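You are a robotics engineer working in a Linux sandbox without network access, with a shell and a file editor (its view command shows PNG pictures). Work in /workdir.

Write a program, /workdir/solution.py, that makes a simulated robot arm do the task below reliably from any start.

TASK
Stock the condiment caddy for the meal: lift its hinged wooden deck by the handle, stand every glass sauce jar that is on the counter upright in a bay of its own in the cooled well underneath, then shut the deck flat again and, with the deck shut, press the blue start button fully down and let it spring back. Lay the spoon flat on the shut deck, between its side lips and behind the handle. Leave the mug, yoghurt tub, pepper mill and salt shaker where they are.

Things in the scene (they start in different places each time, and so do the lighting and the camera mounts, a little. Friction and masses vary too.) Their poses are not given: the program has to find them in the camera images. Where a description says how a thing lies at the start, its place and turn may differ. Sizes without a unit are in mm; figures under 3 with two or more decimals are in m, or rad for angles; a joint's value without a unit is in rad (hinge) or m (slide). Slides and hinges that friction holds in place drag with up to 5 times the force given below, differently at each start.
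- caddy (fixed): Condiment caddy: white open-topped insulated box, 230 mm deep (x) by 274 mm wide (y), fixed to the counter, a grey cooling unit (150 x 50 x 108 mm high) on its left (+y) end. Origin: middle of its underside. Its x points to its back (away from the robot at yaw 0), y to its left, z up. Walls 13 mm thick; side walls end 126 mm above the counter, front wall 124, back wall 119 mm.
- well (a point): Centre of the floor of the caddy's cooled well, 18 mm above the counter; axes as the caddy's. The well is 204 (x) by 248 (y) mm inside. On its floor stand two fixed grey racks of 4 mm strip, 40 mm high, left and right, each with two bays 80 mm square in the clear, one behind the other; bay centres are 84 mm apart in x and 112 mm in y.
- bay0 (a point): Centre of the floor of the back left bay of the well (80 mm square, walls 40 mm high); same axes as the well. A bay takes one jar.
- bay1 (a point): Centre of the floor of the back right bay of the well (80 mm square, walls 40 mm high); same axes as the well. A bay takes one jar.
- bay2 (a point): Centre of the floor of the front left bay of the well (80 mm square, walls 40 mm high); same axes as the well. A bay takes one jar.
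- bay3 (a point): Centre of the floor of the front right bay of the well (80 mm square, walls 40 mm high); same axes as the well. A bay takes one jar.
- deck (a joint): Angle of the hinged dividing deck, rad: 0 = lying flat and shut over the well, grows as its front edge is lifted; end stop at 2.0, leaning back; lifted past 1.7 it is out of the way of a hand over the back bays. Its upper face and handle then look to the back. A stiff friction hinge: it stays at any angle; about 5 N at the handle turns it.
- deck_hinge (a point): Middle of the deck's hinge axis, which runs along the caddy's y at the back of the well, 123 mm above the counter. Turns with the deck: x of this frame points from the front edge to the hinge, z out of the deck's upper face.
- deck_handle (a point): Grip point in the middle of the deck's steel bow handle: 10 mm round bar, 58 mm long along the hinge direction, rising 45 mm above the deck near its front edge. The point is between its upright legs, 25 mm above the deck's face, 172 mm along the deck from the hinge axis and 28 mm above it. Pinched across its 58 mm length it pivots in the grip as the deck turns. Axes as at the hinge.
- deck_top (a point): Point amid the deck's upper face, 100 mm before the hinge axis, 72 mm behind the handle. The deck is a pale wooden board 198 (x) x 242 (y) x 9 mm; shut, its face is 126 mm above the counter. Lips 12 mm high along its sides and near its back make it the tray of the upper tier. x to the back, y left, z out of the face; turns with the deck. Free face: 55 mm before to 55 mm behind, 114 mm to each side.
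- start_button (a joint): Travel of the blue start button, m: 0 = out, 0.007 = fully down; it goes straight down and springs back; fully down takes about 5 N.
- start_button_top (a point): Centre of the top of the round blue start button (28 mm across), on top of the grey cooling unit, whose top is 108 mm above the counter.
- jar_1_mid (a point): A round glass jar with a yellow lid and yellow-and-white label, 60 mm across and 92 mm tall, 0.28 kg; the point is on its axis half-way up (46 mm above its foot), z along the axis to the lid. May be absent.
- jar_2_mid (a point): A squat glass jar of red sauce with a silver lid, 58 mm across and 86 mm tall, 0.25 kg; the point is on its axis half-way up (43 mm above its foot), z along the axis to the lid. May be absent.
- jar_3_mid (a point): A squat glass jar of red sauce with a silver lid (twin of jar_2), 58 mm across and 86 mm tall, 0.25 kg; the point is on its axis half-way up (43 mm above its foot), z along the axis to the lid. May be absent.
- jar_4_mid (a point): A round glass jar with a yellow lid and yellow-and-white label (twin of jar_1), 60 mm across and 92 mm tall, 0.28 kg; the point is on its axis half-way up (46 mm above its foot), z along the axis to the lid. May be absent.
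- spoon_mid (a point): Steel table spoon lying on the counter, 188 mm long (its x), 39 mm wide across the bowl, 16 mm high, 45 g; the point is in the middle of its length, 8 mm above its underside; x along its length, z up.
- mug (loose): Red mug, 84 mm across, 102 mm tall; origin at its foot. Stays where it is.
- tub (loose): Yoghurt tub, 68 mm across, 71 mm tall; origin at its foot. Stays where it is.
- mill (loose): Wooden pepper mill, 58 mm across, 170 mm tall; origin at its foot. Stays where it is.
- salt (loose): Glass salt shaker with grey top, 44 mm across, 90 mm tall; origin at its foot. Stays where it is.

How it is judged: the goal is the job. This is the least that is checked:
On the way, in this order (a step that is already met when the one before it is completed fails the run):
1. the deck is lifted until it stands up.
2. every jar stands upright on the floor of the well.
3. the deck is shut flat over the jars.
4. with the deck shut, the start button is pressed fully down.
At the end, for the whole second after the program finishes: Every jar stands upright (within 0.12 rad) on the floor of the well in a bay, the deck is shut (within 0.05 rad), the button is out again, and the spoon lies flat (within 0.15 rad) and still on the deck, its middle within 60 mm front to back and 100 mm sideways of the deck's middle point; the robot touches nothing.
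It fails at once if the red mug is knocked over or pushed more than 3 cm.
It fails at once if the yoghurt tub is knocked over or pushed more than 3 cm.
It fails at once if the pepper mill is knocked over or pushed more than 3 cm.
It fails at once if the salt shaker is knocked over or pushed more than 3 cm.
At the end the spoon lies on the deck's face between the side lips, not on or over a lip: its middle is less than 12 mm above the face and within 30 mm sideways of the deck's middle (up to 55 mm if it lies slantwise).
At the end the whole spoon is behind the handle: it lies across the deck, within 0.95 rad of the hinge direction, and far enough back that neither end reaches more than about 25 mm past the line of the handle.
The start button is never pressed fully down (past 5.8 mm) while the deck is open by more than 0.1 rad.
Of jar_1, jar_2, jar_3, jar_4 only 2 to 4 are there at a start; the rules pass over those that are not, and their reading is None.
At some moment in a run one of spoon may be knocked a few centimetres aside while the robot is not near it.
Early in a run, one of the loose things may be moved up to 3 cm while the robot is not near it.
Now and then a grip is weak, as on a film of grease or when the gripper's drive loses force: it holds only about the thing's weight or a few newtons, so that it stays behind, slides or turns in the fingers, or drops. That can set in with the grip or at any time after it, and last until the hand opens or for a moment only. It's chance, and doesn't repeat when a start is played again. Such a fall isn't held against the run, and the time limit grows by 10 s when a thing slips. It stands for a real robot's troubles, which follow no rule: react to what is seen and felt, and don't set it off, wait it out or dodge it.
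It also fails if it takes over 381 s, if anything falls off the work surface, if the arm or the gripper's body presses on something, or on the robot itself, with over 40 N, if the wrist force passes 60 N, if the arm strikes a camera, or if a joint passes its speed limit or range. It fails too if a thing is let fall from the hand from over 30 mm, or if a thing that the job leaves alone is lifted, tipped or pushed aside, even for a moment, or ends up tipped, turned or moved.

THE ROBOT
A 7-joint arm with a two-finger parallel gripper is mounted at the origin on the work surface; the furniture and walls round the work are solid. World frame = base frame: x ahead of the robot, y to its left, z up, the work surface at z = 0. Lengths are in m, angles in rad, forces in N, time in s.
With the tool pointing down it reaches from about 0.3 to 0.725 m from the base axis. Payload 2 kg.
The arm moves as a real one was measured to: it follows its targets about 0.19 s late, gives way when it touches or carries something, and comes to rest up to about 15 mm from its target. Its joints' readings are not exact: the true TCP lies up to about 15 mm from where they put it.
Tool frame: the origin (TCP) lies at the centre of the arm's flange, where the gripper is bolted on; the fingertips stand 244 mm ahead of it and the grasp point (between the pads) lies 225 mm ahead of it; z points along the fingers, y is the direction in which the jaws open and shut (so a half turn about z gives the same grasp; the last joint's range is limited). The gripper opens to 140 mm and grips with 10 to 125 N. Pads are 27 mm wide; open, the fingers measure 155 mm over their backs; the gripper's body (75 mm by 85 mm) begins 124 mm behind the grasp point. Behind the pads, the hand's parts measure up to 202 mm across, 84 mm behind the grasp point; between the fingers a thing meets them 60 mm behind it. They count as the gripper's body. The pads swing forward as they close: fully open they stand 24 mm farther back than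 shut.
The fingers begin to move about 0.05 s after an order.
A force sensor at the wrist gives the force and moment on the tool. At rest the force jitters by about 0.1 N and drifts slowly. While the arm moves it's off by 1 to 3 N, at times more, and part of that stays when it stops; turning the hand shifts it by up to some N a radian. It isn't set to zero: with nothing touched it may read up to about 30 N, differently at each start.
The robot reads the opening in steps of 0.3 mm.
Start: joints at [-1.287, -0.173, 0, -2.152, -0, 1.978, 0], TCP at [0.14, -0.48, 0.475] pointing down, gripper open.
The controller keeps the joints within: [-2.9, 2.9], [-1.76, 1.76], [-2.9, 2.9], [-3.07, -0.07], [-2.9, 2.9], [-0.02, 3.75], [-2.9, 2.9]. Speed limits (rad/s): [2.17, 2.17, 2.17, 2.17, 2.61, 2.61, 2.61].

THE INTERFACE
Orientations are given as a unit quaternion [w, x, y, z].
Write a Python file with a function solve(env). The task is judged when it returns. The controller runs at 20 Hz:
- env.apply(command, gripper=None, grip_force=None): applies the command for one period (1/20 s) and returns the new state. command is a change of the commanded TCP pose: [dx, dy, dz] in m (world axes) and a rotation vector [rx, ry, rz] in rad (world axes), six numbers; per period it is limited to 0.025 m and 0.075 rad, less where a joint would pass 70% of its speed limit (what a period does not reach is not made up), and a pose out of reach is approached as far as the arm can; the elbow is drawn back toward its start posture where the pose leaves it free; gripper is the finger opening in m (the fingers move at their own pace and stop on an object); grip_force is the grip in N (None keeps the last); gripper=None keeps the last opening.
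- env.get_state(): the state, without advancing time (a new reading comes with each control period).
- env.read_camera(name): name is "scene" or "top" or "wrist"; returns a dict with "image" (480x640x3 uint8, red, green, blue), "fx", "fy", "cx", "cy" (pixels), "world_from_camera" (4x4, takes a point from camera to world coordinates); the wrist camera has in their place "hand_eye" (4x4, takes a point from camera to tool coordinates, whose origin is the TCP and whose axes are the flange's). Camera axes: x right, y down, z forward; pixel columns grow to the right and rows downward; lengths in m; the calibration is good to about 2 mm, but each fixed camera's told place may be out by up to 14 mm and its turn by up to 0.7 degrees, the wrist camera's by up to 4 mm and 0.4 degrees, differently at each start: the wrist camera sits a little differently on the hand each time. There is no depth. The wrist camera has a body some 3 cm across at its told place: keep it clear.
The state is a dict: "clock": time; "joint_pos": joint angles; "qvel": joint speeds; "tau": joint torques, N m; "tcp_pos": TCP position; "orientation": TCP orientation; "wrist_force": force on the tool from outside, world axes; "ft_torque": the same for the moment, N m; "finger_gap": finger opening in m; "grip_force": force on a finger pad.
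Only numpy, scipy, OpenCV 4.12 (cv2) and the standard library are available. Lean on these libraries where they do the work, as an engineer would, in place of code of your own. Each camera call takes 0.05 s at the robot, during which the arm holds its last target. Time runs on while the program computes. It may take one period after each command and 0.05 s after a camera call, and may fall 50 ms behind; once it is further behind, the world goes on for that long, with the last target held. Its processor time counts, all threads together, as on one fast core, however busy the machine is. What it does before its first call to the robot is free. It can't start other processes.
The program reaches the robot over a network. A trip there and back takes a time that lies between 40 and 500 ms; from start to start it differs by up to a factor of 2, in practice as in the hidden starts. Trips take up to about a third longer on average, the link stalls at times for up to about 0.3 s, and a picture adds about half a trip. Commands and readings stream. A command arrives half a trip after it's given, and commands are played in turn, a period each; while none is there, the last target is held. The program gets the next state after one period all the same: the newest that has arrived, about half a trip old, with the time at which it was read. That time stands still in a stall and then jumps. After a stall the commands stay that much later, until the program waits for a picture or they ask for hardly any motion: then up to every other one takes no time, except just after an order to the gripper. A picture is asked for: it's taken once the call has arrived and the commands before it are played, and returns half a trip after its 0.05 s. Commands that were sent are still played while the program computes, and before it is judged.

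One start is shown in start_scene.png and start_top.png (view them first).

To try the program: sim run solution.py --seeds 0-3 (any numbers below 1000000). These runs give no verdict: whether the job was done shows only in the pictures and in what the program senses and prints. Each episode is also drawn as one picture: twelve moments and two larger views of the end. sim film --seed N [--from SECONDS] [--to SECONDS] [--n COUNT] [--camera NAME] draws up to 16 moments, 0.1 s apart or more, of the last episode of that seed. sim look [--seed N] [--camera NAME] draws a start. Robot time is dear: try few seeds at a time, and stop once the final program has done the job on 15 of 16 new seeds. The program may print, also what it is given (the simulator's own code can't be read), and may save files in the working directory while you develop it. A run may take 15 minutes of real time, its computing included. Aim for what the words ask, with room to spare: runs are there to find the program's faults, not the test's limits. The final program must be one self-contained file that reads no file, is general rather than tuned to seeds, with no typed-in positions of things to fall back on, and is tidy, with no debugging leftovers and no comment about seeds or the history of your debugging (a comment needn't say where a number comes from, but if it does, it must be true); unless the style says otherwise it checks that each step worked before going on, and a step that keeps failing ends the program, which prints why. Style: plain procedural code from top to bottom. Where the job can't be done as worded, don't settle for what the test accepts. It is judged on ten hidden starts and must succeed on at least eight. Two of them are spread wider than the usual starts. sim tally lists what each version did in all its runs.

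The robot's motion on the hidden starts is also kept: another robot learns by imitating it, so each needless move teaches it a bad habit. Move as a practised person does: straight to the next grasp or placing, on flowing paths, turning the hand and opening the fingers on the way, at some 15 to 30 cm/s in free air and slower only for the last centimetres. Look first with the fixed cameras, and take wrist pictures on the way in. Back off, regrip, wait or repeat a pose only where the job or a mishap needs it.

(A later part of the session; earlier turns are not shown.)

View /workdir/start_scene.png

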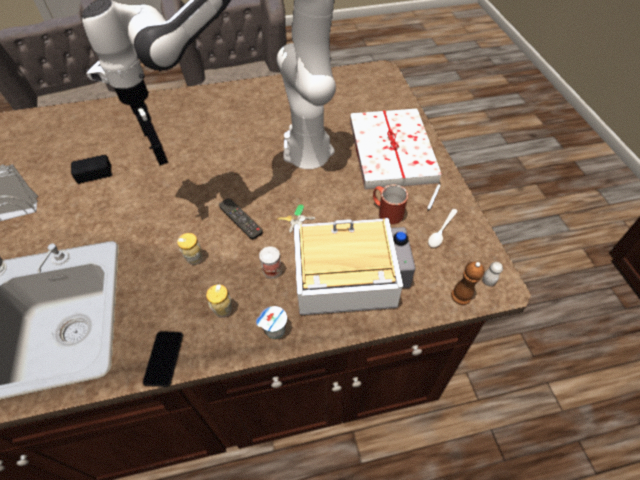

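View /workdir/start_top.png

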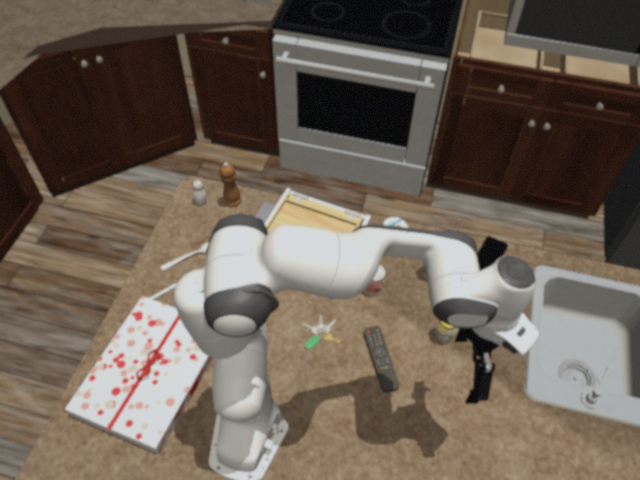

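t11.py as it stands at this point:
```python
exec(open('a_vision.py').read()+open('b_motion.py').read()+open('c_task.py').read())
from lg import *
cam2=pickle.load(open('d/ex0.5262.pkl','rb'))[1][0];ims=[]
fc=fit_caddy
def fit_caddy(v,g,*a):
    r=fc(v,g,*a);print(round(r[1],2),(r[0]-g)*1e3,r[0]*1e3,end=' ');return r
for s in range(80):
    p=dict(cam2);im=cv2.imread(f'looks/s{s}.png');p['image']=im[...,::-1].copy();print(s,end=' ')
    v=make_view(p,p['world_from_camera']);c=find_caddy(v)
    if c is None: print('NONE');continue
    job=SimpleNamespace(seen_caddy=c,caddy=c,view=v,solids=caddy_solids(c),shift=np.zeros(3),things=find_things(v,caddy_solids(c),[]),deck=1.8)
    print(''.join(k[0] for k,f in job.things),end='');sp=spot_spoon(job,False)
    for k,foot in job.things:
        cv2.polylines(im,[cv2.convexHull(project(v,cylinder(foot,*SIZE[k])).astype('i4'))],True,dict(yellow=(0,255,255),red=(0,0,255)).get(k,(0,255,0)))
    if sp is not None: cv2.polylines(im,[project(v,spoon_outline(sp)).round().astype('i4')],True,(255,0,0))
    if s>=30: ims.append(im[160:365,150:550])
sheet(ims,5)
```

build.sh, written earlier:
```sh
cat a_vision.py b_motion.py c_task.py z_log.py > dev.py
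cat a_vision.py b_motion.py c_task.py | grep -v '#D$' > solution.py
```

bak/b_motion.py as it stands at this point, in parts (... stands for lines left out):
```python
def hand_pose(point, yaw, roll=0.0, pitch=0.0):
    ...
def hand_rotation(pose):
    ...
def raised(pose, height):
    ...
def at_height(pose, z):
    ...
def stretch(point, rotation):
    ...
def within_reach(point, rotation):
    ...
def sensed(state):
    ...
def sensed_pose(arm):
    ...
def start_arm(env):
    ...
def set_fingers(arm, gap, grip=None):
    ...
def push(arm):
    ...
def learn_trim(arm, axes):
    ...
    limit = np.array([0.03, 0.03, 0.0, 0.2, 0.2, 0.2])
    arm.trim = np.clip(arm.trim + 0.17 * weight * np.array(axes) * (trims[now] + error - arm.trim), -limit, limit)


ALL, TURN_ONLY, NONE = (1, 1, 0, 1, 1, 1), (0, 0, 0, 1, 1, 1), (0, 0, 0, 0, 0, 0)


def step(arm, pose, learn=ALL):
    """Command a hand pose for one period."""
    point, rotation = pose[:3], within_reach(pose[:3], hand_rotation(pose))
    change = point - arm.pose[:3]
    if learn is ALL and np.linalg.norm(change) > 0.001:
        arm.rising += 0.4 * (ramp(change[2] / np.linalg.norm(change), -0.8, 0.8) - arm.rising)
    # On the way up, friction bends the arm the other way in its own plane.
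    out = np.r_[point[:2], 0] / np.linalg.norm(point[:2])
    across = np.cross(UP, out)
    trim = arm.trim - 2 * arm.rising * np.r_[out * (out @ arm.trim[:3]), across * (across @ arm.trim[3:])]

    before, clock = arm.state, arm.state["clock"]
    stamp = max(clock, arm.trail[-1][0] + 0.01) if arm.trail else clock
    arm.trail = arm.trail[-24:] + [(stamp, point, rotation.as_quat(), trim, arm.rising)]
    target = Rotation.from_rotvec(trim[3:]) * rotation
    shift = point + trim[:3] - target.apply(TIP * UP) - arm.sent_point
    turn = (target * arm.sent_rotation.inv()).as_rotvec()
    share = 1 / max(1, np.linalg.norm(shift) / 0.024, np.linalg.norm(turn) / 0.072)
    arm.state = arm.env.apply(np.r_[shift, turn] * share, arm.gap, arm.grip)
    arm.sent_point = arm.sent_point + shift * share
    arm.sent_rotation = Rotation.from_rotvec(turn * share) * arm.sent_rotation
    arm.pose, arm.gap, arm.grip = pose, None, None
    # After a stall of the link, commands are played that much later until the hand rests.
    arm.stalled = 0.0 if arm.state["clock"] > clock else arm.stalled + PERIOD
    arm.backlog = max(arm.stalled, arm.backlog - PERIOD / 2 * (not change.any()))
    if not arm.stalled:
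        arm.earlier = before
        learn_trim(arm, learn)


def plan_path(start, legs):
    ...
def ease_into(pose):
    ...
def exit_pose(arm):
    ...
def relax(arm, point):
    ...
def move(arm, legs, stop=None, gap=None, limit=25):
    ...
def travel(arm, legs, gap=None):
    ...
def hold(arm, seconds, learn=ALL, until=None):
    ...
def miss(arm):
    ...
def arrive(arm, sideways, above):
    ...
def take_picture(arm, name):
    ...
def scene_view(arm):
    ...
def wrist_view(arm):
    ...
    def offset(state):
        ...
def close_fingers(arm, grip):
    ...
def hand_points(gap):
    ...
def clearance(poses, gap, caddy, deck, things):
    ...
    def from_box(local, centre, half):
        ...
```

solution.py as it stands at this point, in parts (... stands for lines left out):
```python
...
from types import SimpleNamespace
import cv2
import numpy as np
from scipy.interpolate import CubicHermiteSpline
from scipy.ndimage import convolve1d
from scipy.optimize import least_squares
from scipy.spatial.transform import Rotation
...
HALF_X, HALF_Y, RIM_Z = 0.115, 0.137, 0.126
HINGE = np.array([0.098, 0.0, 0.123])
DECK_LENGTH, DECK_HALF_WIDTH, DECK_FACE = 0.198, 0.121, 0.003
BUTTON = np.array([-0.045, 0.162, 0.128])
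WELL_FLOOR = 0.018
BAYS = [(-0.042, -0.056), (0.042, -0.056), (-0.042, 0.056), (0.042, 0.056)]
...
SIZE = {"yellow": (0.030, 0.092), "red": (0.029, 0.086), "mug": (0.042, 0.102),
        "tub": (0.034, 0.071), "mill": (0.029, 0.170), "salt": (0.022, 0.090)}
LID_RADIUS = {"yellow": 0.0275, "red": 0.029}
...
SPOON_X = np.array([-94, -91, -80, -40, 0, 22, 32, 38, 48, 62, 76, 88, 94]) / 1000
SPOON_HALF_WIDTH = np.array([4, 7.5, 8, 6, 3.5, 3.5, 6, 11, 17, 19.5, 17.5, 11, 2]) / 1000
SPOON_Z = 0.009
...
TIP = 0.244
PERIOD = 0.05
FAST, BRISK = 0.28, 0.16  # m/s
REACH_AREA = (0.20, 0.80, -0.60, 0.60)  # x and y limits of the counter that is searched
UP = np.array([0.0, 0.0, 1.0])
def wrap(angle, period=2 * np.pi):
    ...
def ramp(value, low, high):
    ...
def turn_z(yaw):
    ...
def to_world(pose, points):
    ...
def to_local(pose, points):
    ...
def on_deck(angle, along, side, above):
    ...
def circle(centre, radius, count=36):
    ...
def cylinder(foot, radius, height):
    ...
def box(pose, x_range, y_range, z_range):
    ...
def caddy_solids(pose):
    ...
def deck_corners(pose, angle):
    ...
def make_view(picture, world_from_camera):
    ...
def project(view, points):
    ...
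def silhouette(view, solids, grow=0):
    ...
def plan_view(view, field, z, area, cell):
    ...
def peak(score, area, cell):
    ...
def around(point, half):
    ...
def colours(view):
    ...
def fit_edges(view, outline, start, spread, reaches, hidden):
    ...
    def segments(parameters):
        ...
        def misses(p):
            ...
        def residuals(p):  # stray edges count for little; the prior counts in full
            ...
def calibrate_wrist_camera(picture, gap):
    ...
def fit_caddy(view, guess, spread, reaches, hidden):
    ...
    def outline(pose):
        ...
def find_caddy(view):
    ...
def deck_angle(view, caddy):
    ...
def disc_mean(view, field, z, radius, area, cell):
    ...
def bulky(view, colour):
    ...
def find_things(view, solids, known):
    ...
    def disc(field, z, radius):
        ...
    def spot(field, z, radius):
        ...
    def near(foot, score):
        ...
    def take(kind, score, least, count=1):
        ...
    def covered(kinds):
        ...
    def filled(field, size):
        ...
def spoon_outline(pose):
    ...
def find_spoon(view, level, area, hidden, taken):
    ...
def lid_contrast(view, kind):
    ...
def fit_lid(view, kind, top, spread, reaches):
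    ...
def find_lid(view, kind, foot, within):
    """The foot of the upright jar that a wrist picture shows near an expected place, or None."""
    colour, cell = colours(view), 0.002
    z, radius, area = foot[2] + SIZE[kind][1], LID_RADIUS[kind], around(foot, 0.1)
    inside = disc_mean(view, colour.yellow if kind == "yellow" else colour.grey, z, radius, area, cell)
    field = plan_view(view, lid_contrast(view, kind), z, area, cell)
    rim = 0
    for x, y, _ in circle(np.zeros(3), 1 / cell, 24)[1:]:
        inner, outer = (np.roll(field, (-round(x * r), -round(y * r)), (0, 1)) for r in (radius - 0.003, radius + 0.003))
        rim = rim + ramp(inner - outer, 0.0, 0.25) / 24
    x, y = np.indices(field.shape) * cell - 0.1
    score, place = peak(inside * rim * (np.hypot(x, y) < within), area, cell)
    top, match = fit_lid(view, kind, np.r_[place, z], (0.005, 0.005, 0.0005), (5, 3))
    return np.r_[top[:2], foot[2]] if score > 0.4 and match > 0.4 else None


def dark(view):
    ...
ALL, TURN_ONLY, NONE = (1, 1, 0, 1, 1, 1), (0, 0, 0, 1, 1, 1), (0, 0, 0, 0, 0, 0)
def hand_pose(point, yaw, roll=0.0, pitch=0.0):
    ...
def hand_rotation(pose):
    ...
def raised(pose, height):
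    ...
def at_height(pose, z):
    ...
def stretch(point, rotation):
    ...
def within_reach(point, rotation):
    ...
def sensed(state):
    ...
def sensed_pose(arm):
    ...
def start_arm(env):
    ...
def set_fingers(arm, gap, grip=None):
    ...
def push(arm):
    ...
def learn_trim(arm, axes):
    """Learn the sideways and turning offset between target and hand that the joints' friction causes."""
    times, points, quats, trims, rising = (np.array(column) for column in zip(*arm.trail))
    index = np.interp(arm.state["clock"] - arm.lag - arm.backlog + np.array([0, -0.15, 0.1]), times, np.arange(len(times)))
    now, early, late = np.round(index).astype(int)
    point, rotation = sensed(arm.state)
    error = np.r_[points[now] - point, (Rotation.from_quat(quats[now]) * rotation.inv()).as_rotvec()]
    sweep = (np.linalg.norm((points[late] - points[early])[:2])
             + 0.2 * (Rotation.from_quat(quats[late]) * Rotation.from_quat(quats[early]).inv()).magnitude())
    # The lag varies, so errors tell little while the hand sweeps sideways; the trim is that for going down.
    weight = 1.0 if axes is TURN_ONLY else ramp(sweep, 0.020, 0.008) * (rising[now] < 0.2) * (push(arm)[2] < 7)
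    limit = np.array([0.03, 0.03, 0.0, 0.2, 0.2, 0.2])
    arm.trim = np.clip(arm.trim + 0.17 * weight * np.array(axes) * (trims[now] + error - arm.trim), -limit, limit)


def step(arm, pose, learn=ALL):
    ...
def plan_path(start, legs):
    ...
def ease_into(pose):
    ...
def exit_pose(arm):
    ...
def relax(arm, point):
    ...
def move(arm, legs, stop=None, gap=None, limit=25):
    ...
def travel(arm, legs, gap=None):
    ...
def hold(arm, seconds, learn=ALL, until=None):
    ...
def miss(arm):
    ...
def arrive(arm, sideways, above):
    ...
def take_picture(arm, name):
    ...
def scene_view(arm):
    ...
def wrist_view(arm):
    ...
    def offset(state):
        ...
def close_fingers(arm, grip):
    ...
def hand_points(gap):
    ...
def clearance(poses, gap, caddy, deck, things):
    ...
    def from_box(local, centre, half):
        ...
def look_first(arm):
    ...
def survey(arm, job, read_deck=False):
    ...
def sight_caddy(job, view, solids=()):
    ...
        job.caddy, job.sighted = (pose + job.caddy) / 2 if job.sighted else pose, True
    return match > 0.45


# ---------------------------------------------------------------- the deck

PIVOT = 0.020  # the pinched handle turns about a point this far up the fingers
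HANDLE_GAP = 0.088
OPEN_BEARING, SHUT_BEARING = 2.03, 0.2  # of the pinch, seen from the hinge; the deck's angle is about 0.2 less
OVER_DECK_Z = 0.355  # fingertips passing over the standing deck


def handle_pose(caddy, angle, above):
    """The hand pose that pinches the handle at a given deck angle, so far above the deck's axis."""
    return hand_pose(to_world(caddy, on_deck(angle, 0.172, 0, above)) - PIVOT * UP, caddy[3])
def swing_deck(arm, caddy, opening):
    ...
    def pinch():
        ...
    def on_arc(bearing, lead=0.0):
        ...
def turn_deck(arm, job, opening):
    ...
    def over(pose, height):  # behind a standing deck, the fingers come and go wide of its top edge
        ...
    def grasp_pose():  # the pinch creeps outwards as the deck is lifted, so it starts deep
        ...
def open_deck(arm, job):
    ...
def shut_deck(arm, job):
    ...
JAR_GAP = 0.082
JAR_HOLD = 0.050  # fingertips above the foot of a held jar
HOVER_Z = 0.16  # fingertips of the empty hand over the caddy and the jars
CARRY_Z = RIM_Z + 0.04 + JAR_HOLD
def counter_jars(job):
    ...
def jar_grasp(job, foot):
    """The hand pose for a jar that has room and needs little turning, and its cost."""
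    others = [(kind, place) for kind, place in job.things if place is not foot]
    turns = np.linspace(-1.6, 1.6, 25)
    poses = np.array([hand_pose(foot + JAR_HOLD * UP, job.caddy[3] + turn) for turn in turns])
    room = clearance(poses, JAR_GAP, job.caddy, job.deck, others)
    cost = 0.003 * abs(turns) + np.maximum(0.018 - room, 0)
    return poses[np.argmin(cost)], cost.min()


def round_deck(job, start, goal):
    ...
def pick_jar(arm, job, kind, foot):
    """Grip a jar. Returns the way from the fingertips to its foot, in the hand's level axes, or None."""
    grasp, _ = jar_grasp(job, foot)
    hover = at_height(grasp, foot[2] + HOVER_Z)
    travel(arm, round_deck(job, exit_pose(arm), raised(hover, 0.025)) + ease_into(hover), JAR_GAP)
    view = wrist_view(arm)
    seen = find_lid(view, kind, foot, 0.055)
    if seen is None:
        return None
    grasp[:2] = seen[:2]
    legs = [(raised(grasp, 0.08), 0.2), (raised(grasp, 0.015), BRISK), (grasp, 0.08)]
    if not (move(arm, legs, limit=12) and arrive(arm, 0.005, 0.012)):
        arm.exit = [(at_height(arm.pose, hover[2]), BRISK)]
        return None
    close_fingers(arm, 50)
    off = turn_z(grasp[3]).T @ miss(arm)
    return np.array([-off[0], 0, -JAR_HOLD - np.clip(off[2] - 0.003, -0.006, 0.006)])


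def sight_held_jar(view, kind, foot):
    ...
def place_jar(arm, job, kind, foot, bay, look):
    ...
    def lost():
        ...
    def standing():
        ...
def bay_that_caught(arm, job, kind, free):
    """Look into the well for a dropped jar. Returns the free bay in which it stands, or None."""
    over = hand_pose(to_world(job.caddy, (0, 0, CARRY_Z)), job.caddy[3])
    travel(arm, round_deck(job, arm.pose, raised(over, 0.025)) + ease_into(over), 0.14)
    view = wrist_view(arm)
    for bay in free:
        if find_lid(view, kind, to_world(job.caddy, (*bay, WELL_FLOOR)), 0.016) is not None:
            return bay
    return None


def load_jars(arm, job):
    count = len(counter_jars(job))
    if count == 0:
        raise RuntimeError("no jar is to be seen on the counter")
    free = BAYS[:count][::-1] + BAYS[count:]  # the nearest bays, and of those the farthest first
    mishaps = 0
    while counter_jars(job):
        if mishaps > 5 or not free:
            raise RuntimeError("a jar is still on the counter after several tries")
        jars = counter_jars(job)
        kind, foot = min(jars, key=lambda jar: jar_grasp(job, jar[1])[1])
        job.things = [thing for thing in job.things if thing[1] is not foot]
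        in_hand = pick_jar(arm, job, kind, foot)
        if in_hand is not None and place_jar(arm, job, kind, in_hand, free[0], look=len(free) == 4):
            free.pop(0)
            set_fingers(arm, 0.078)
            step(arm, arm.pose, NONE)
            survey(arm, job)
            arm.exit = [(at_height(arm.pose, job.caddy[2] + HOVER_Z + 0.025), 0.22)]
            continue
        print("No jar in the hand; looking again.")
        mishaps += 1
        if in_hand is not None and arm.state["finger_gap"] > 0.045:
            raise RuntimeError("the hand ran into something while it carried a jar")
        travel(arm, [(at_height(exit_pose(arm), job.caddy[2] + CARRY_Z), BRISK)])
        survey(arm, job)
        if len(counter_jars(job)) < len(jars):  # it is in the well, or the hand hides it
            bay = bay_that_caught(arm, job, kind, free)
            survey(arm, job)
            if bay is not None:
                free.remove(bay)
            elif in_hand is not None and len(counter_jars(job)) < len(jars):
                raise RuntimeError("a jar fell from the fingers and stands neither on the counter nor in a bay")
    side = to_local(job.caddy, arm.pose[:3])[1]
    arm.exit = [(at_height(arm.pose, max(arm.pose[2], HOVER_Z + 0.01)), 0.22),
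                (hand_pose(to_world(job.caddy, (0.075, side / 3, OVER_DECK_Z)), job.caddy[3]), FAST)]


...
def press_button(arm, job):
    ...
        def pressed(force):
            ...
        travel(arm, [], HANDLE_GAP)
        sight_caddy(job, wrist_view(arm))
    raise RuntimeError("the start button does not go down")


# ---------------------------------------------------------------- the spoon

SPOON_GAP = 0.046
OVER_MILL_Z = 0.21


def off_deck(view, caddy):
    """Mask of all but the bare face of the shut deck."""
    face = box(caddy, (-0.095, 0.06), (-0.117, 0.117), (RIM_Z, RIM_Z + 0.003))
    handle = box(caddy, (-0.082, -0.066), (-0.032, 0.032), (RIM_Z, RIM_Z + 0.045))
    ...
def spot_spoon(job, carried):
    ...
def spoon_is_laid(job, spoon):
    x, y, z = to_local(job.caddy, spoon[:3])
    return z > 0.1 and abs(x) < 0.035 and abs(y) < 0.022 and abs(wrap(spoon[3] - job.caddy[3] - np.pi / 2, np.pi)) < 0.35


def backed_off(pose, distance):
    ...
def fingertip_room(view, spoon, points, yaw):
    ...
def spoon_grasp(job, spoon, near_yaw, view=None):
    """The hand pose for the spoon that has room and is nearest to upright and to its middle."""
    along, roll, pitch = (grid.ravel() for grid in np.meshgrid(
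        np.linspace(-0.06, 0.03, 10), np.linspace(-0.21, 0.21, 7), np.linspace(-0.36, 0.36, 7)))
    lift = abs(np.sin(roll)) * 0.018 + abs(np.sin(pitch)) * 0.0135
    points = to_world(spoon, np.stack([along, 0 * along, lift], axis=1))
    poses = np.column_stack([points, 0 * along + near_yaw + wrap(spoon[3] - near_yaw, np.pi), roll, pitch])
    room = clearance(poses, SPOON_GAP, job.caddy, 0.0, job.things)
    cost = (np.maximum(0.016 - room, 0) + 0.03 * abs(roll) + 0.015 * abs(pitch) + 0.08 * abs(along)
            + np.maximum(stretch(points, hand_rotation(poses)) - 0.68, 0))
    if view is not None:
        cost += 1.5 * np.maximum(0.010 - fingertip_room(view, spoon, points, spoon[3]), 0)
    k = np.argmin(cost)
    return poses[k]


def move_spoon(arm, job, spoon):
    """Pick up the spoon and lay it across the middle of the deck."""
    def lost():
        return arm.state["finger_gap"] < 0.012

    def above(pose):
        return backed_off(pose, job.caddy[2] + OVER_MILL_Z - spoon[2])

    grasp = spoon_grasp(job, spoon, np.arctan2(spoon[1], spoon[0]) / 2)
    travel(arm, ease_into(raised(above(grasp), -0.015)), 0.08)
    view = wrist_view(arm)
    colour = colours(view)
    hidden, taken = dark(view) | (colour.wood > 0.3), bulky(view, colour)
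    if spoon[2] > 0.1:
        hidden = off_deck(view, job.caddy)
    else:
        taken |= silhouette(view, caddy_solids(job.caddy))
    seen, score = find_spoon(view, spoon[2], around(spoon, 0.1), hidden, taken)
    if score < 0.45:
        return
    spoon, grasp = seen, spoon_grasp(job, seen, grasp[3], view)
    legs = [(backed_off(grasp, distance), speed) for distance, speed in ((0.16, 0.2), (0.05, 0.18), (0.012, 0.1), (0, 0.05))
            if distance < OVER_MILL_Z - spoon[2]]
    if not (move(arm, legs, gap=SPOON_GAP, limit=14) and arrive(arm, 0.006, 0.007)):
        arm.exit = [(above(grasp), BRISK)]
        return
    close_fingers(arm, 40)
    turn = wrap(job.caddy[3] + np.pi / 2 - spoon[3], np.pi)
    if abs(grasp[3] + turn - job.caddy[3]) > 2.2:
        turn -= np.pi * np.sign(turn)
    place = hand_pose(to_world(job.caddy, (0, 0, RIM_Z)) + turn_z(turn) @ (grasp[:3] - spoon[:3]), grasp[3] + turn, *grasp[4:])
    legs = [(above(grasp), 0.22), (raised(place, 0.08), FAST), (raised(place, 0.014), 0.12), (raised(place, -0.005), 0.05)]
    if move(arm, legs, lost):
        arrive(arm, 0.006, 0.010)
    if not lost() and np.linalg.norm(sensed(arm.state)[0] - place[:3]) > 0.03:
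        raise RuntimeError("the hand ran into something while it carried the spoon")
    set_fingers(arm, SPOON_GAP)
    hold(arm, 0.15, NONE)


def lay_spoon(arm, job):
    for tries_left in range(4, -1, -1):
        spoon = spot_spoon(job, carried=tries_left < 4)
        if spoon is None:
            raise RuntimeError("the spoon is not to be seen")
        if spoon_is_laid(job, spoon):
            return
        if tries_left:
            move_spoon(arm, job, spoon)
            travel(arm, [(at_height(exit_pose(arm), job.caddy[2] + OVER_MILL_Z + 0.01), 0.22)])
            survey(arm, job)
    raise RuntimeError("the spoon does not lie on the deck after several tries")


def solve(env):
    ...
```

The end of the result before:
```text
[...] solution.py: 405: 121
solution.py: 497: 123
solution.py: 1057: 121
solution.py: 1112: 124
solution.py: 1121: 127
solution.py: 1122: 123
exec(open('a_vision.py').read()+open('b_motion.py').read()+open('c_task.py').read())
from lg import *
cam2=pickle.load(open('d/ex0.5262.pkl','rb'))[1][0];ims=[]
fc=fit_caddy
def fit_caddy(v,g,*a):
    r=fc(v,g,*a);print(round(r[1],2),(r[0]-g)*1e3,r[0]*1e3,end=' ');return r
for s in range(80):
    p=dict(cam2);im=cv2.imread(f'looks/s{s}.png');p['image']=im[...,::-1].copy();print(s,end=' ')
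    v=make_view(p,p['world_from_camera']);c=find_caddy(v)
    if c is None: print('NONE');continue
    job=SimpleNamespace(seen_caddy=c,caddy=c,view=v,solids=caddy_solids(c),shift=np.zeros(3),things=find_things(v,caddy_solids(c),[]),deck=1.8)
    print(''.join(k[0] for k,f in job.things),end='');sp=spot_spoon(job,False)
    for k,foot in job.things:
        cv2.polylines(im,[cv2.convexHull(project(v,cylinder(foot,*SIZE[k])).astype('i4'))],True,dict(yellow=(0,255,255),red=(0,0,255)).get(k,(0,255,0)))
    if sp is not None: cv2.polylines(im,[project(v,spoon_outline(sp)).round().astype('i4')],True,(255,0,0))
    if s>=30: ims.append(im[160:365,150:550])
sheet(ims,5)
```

```bash
cd /workdir; python3 t11.py | grep -oP '\] [a-z]+   spot spoon \S+' | awk '{print $2}' | sort | uniq -c; sim run dev.py --seeds 21,28-30 2>&1 | grep -v '^   \(caddy\|felt\|spoon grasp\)' | cut -c1-170
```

```text
      6 mmtrrs
     10 mmtyrrs
     20 mmtyrs
     27 mmtyyrrs
      9 mmtyyrs
      8 mmtyys
seed 21: ran (69.03 s, 1.3 s of it while the program computed)
  peaks (forces smoothed over 0.04 s; joint_speed as a share of its limit): {'wrist_N': 27.59, 'joint_speed': 0.54}
  printed:
    /workdir/d/r21653.61.pkl
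    start deck 0.12000000000000025
       caddy 0.75 [12.172 -5.75   2.45   5.667]
    5.5 handle True [1.017 0.398 6.755]
    8.7 swing 1.984 lead 0.162 force 7.3 gap 0.054035999999999994 [ 0.002 -0.002  0.    -0.021 -0.03  -0.006]
    9.4 survey deck 1.77 mill mug tub yellow yellow red red salt
       felt 1.8041579142329796
       lid yellow 0.84 0.94 [-13.442  -5.508  91.642]
    14.2 jar [-5.281  2.782  1.29 ]
       caddy 0.9 [ -2.096  -0.55   -1.968 -11.121]
    19.2 placed True [-1.09  -0.174  6.298] [-0.336  0.626 -0.315]
    19.7 survey deck 1.79 mill mug tub yellow red red salt
       lid red 0.96 0.81 [-9.049 -4.442 85.449]
    24.4 jar [-0.731  0.309  2.208]
    28.2 placed True [-1.716 -0.147  7.514] [ 0.051  0.125 -4.293]
    28.7 survey deck 1.79 mill mug tub yellow red salt
       lid red 0.98 0.9 [-11.097  -5.14   85.316]
    33.7 jar [-0.243 -0.03   1.344]
    37.4 placed True [-0.892 -0.056  8.982] [-0.459  0.237 -2.137]
    38.0 survey deck 1.79 mill mug tub yellow salt
       lid yellow 0.83 0.96 [-9.443 -3.595 91.269]
    42.6 jar [-3.1    2.371  0.842]
    45.6 placed True [0.139 2.592 8.114] [-0.551 -1.325 -3.82 ]
    46.1 survey deck 1.79 mill mug tub salt
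    49.4 handle True [ 2.049 -0.772  7.682]
    53.1 swing 0.173 lead -0.232 force 18.3 gap 0.054352 [ 0.004 -0.002  0.     0.006 -0.012 -0.023]
    53.8 survey deck 0.0 mill mug tub salt
    56.9 button [ 1.703 -0.761 -3.638] 11.616906744132407
       spot spoon 0.72 [0.72] [-230.605  335.368   -0.284] -0.83
       spoon grasp 0.0 -0.0 0.0 room 0.047
       spoon 0.71 [  5.959   2.614   0.317 -16.082]
       spoon grasp -0.06 -0.0 0.0 room 0.102
    62.0 at spoon [-0.772  0.088  1.727] [ 0.077 -0.033 -0.198]
    65.9 laid [-0.585  0.271  7.94 ] [ 1.348 -0.406 -0.67 ] 0.019592
    67.4 survey deck 0.0 mill mug tub salt
       spot spoon 0.66 [0.18, 0.66] [ -1.15    6.618 125.717] 1.52
    Done.
    lag 0.49220000000000086
seed 28: ran (49.3 s, 1.13 s of it while the program computed)
  peaks (forces smoothed over 0.04 s; joint_speed as a share of its limit): {'wrist_N': 26.21, 'joint_speed': 0.49}
  printed:
    /workdir/d/r21653.73.pkl
    start deck 0.23000000000000034
       caddy 0.78 [ 17.444 -25.343   3.049  12.714]
    5.5 handle True [1.297 1.643 6.951]
    8.6 swing 1.98 lead 0.161 force 7.5 gap 0.054352 [ 0.002 -0.001  0.    -0.022 -0.03   0.003]
    9.2 survey deck 1.79 mill mug tub yellow red salt
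       felt 1.8007293636594945
       lid yellow 0.83 0.92 [-9.06  -1.722 91.172]
    14.4 jar [-3.72   1.532  0.846]
       caddy 0.88 [-1.693  0.105 -6.054 -9.442]
    18.4 placed True [0.113 0.055 7.209] [-0.361 -0.145  1.06 ]
    18.8 survey deck 1.8 mill mug tub red salt
       lid red 0.96 0.9 [-7.357 -2.971 85.654]
    23.4 jar [ 0.716 -0.356  1.411]
    27.1 placed True [-2.168  1.919  8.534] [-0.68  -1.129 -2.394]
    27.6 survey deck 1.8 mill mug tub salt
    30.8 handle True [ 5.082 -0.743  4.665]
    34.6 swing 0.181 lead -0.234 force 19.4 gap 0.054352 [ 0.004 -0.002  0.     0.005 -0.002 -0.024]
    35.3 survey deck 0.0 mill mug tub salt
    38.2 button [ 1.986 -0.754 -2.093] 11.625868896926185
       spot spoon 0.75 [0.75] [-210.501  224.007   -0.195] 0.8
       spoon grasp 0.0 -0.0 0.0 room 0.061
       spoon 0.82 [  3.926   2.552   0.306 -31.9  ]
       spoon grasp 0.0 -0.0 0.0 room 0.061
    42.9 at spoon [-1.983  2.516  1.868] [-0.375  0.311 -0.229]
    46.3 laid [-0.836 -0.081  8.654] [-0.309  0.1    0.161] 0.027492
    47.7 survey deck 0.0 mill mug tub salt
       spot spoon 0.58 [0.16, 0.58] [  2.117  -2.762 125.804] -1.54
    Done.
    lag 0.4478000000000001
seed 29: ran (59.59 s, 1.21 s of it while the program computed)
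  peaks (forces smoothed over 0.04 s; joint_speed as a share of its limit): {'wrist_N': 32.83, 'joint_speed': 0.63}
  printed:
    /workdir/d/r21653.74.pkl
    start deck 0.030000000000000165
       caddy 0.84 [-6.891  2.786  1.368 18.562]
    5.5 handle True [-0.031 -0.03   6.828]
    8.5 swing 1.993 lead 0.133 force 6.9 gap 0.054667999999999994 [ 0.001 -0.002  0.    -0.02  -0.023 -0.01 ]
    9.2 survey deck 1.81 mill mug tub yellow red red salt
       felt 1.803954282906298
       lid yellow 0.87 0.96 [-14.217  -7.798  91.907]
    14.6 jar [0.242 0.164 1.292]
       caddy 0.84 [-1.243  0.465  0.169 -5.711]
    20.1 placed True [-0.87   0.848  6.031] [-0.423 -0.503  0.764]
    20.6 survey deck 1.81 mill mug tub red red salt
       lid red 0.97 0.94 [-4.51  -6.514 85.875]
    25.7 jar [ 2.689 -0.048  1.178]
    29.4 placed True [-3.337 -0.588  8.494] [ 0.491 -0.515 -3.501]
    29.9 survey deck 1.81 mill mug tub red salt
       lid red 0.99 0.83 [-4.807 -6.399 85.878]
    33.9 jar [ 0.816 -0.664  1.997]
    37.2 placed True [-2.932  2.019  7.964] [-0.432  0.286 -2.456]
    37.7 survey deck 1.81 mill mug tub salt
    41.0 handle True [3.788 0.519 7.829]
    44.8 swing 0.177 lead -0.259 force 22.1 gap 0.054352 [ 0.004 -0.002  0.     0.009 -0.009 -0.003]
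    45.5 survey deck 0.0 mill mug tub salt
    48.5 button [ 2.265 -0.441 -3.943] 12.344629136436769
       spot spoon 0.76 [0.76] [-81.329 294.497  -0.566] 0.31
       spoon grasp 0.0 -0.0 0.0 room 0.042
       spoon 0.82 [ 4.125  5.455  0.309 14.72 ]
       spoon grasp 0.0 -0.0 0.0 room 0.048
    53.0 at spoon [ 0.183 -0.38   2.32 ] [0.394 0.909 0.273]
    56.6 laid [-1.467 -0.92   7.968] [-1.052 -1.859  1.176] 0.026543999999999998
    58.0 survey deck 0.0 mill mug tub salt
       spot spoon 0.55 [0.12, 0.55] [  1.223  -5.549 125.403] 1.53
    Done.
    lag 0.4755333333333328
seed 30: ran (49.85 s, 0.99 s of it while the program computed)
  peaks (forces smoothed over 0.04 s; joint_speed as a share of its limit): {'wrist_N': 27.71, 'joint_speed': 0.5}
  printed:
    /workdir/d/r21653.64.pkl
    start deck 0.030000000000000165
       caddy 0.78 [ -2.017 -15.784   1.285  11.734]
    5.3 handle True [0.236 1.395 7.844]
    8.3 swing 1.981 lead 0.126 force 7.6 gap 0.054667999999999994 [ 0.001 -0.001  0.    -0.019 -0.02  -0.013]
    8.9 survey deck 1.78 mill mug tub yellow red salt
       felt 1.7871179174229535
       lid yellow 0.86 0.96 [-6.583 -5.895 91.703]
    14.0 jar [-0.93   1.544  1.81 ]
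       caddy 0.88 [ -1.643  -1.682  -4.344 -10.571]
    19.0 placed True [-1.492  0.049  5.305] [ 1.104 -0.216 -0.819]
    19.5 survey deck 1.78 mill mug tub red salt
       lid red 0.99 1.0 [ 0.207 -3.248 85.915]
    23.7 jar [ 0.981 -1.375  1.706]
    27.3 placed True [-1.855  3.041  6.315] [ 0.181  0.801 -2.849]
    27.7 survey deck 1.78 mill mug tub salt
    31.0 handle True [ 4.124 -0.438  6.668]
    34.7 swing 0.17 lead -0.212 force 19.9 gap 0.054352 [ 0.004 -0.002  0.     0.008 -0.018  0.003]
    35.3 survey deck 0.0 mill mug tub salt
    38.2 button [ 2.701 -2.214 -1.402] 13.012224833827652
       spot spoon 0.67 [0.67] [ 66.449 332.884  -0.285] -0.07
       spoon grasp 0.0 -0.0 0.0 room 0.053
       spoon 0.79 [ 4.115  3.705  0.29  20.375]
       spoon grasp 0.0 -0.0 0.0 room 0.05
    43.1 at spoon [ 0.482 -1.253  2.363] [-0.483  0.701 -0.717]
    46.7 laid [-2.159 -1.961  9.615] [-0.48   1.411  0.078] 0.026543999999999998
    48.3 survey deck 0.0 mill mug tub salt
       spot spoon 0.63 [0.19, 0.63] [ -0.907   3.002 125.717] -1.54
    Done.
    lag 0.45333333333333475
seed 21 drawn, picture: /workdir/pics/film_25_21.png
seed 28 drawn, picture: /workdir/pics/film_25_28.png
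seed 29 drawn, picture: /workdir/pics/film_25_29.png
seed 30 drawn, picture: /workdir/pics/film_25_30.png
4 run
```

```bash
cd /workdir; cat > z_fault.py <<'E'

_pick, _step = pick_jar, step
N = [0]; FAKE = [False]
def pick_jar(arm, job, kind, foot):
    global JAR_HOLD
    N[0] += 1
    if N[0] == 1:
        JAR_HOLD = 0.076; r = _pick(arm, job, kind, foot); JAR_HOLD = 0.05
        return r + (0, 0, 0.026)
    r = _pick(arm, job, kind, foot)
    if N[0] == 2: arm.t0 = arm.state['clock']
    return r
def step(arm, pose, learn=ALL):
    if FAKE[0] and arm.gap is not None: FAKE[0] = False
    if N[0] == 2 and getattr(arm, 't0', 1e9) < arm.state['clock'] - 2 and sensed(arm.state)[0][2] < 0.115:
        arm.t0 = 1e9; arm.gap = 0.078; FAKE[0] = True; print('INJECT', arm.state['clock'])
    _step(arm, pose, learn)
    if FAKE[0]: arm.state = dict(arm.state, finger_gap=0.0)
def press_button(arm, job): raise RuntimeError('test over')
def shut_deck(arm, job): raise RuntimeError('test over')
E
sed -i 's/^def step(arm, pose, learn=ALL):$/def step(arm, pose, learn=ALL):/' z_fault.py
cat >> z_fault.py <<'E'
_tp = take_picture
def take_picture(arm, name):
    p = _tp(arm, name)
    if FAKE[0]: arm.state = dict(arm.state, finger_gap=0.0)
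    return p
E
cat a_vision.py b_motion.py c_task.py z_fault.py z_log.py > fault.py; sim run fault.py --seeds 29 | cut -c1-170
```

```text
seed 29: ran (41.66 s, 0.77 s of it while the program computed)
  peaks (forces smoothed over 0.04 s; joint_speed as a share of its limit): {'wrist_N': 20.24, 'joint_speed': 0.43}
  printed:
    /workdir/d/r21774.18.pkl
    start deck 0.030000000000000165
       caddy 0.83 [-6.985  2.601  1.193 18.061]
    5.5 handle True [-0.051 -0.033  6.867]
    8.5 swing 1.992 lead 0.134 force 6.8 gap 0.054667999999999994 [ 0.001 -0.002  0.    -0.02  -0.023 -0.009]
    9.2 survey deck 1.81 mill mug tub yellow red red salt
       felt 1.8036302835078275
       lid yellow 0.87 0.96 [-14.058  -7.588  91.944]
    14.5 jar [ 0.271 -0.551  0.833]
       caddy 0.8 [-0.997  0.791  0.317 -5.253]
    19.8 placed False [ 0.429  3.162 27.705] [-4.383  1.065 16.143]
    20.5 survey deck 1.81 mill mug tub red red salt
       lid red 0.98 0.94 [-4.883 -5.95  85.791]
    25.5 jar [1.767 0.779 1.097]
    INJECT 28.825
    29.0 placed False [-4.271 -0.943 24.407] [-0.588 -0.08  -2.037]
    No jar in the hand; looking again.
    30.8 survey deck 1.81 mill mug tub red salt
       lid red 0.81 0.77 [-8.3   -1.181 85.668]
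    32.6 survey deck 1.81 mill mug tub red salt
       lid red 0.96 0.85 [-4.531 -5.776 85.803]
    36.4 jar [ 0.936 -0.287  1.258]
    39.7 placed True [-2.148  3.278  5.739] [ 0.015 -1.096 -2.469]
    40.2 survey deck 1.81 mill mug tub salt
    Stopped: test over
    lag 0.48386666666666567
seed 29 drawn, picture: /workdir/pics/film_26_29.png
1 run
```

View /workdir/pics/film_26_29.png

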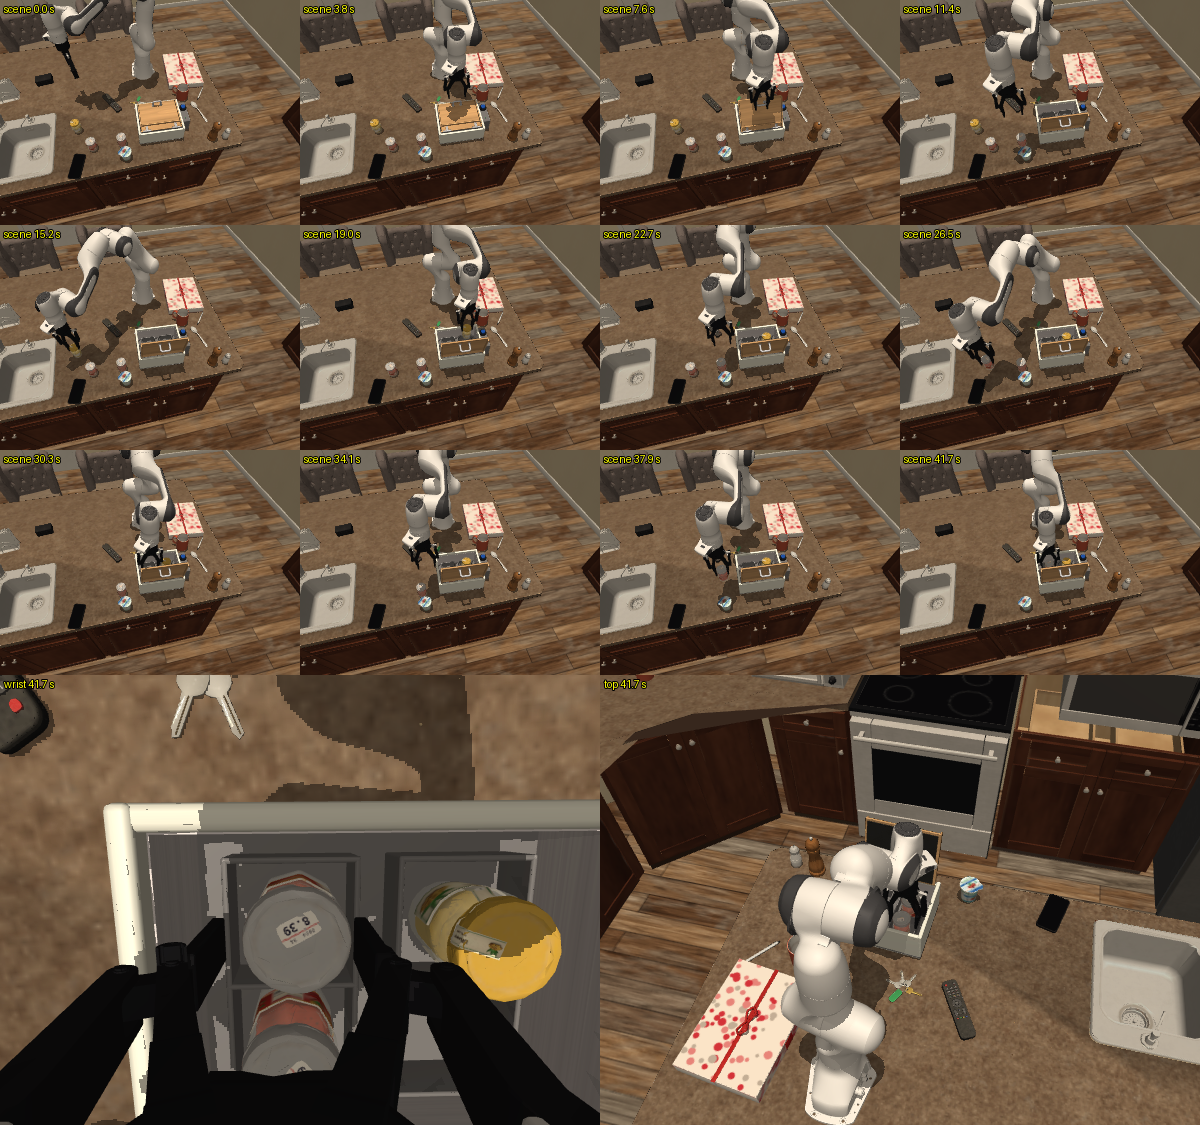

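```bash
cd /workdir; python3 - <<'E'
def sub(f,a,b):
    s=open(f).read(); assert s.count(a)==1,(f,a,s.count(a)); open(f,'w').write(s.replace(a,b))
A,B,C='a_vision.py','b_motion.py','c_task.py'
sub(C,"(*bay, WELL_FLOOR)), 0.016)","(*bay, WELL_FLOOR)), 0.02)")
sub(A,'''        inner, outer = (np.roll(field, (-round(x * r), -round(y * r)), (0, 1)) for r in (radius - 0.003, radius + 0.003))
''','''        inner, outer = (np.roll(field, (-round(x * r), -round(y * r)), (0, 1))
                        for r in (radius - 0.003, radius + 0.003))
''')
sub(B,'''    index = np.interp(arm.state["clock"] - arm.lag - arm.backlog + np.array([0, -0.15, 0.1]), times, np.arange(len(times)))
    now, early, late = np.round(index).astype(int)
''','''    moments = arm.state["clock"] - arm.lag - arm.backlog + np.array([0, -0.15, 0.1])
    now, early, late = np.round(np.interp(moments, times, np.arange(len(times)))).astype(int)
''')
sub(C,'''    return z > 0.1 and abs(x) < 0.035 and abs(y) < 0.022 and abs(wrap(spoon[3] - job.caddy[3] - np.pi / 2, np.pi)) < 0.35
''','''    slant = wrap(spoon[3] - job.caddy[3] - np.pi / 2, np.pi)
    return z > 0.1 and abs(x) < 0.035 and abs(y) < 0.022 and abs(slant) < 0.35
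''')
sub(C,'''    legs = [(backed_off(grasp, distance), speed) for distance, speed in ((0.16, 0.2), (0.05, 0.18), (0.012, 0.1), (0, 0.05))
            if distance < OVER_MILL_Z - spoon[2]]
''','''    stages = ((0.16, 0.2), (0.05, 0.18), (0.012, 0.1), (0, 0.05))
    legs = [(backed_off(grasp, distance), speed) for distance, speed in stages if distance < OVER_MILL_Z - spoon[2]]
''')
sub(C,'''    place = hand_pose(to_world(job.caddy, (0, 0, RIM_Z)) + turn_z(turn) @ (grasp[:3] - spoon[:3]), grasp[3] + turn, *grasp[4:])
    legs = [(above(grasp), 0.22), (raised(place, 0.08), FAST), (raised(place, 0.014), 0.12), (raised(place, -0.005), 0.05)]
''','''    middle = to_world(job.caddy, (0, 0, RIM_Z))
    place = hand_pose(middle + turn_z(turn) @ (grasp[:3] - spoon[:3]), grasp[3] + turn, *grasp[4:])
    legs = [(above(grasp), 0.22), (raised(place, 0.08), FAST), (raised(place, 0.014), 0.12),
            (raised(place, -0.005), 0.05)]
''')
sub(C,'''HANDLE_GAP = 0.088
''','''HANDLE_GAP = 0.088
''')
sub(C,'''SPOON_GAP = 0.046
OVER_MILL_Z = 0.21
''','''SPOON_GAP = 0.046
''')
sub(C,'''the button

def press_button(arm, job):
''','''the button

OVER_MILL_Z = 0.21  # fingertips passing over the tallest thing on the counter


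def press_button(arm, job):
    """Push the button with the shut fingers until it bottoms out; it springs back as the hand leaves."""
''')
sub(C,'''def load_jars(arm, job):
''','''def load_jars(arm, job):
    """Move the jars into the bays one by one, until the scene camera sees none on the counter."""
''')
sub(C,'''def lay_spoon(arm, job):
''','''def lay_spoon(arm, job):
    """Move the spoon until the scene camera sees it lying across the middle of the deck."""
''')
sub(C,'''    k = np.argmin(cost)
''','''    k = np.argmin(cost)  #D
''')
sub(C,'''    return poses[k]
''','''    return poses[np.argmin(cost)]
''')
sub(C,'''    off = turn_z(grasp[3]).T @ miss(arm)
''','''    off = turn_z(grasp[3]).T @ miss(arm)  # the fingers centre the jar only along their closing direction
''')
E
sh build.sh; awk 'length>120{print FILENAME": "FNR": "length}' solution.py; python3 -m pyflakes solution.py 2>&1 | head; python3 -c "import solution"; sim run solution.py --seeds 100-103
```

```text
seed 100: ran (50.96 s, 1.02 s of it while the program computed)
  peaks (forces smoothed over 0.04 s; joint_speed as a share of its limit): {'wrist_N': 27.25, 'joint_speed': 0.49}
  printed:
    Done.
seed 101: ran (48.18 s, 1.17 s of it while the program computed)
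  peaks (forces smoothed over 0.04 s; joint_speed as a share of its limit): {'wrist_N': 30.88, 'joint_speed': 0.61}
  printed:
    Done.
seed 102: ran (68.77 s, 1.29 s of it while the program computed)
  peaks (forces smoothed over 0.04 s; joint_speed as a share of its limit): {'wrist_N': 27.77, 'joint_speed': 0.61}
  printed:
    Done.
seed 103: ran (57.66 s, 1.18 s of it while the program computed)
  peaks (forces smoothed over 0.04 s; joint_speed as a share of its limit): {'wrist_N': 24.68, 'joint_speed': 0.56}
  printed:
    Done.
seed 100 drawn, picture: /workdir/pics/film_30_100.png
seed 101 drawn, picture: /workdir/pics/film_30_101.png
seed 102 drawn, picture: /workdir/pics/film_30_102.png
seed 103 drawn, picture: /workdir/pics/film_30_103.png
4 run
```

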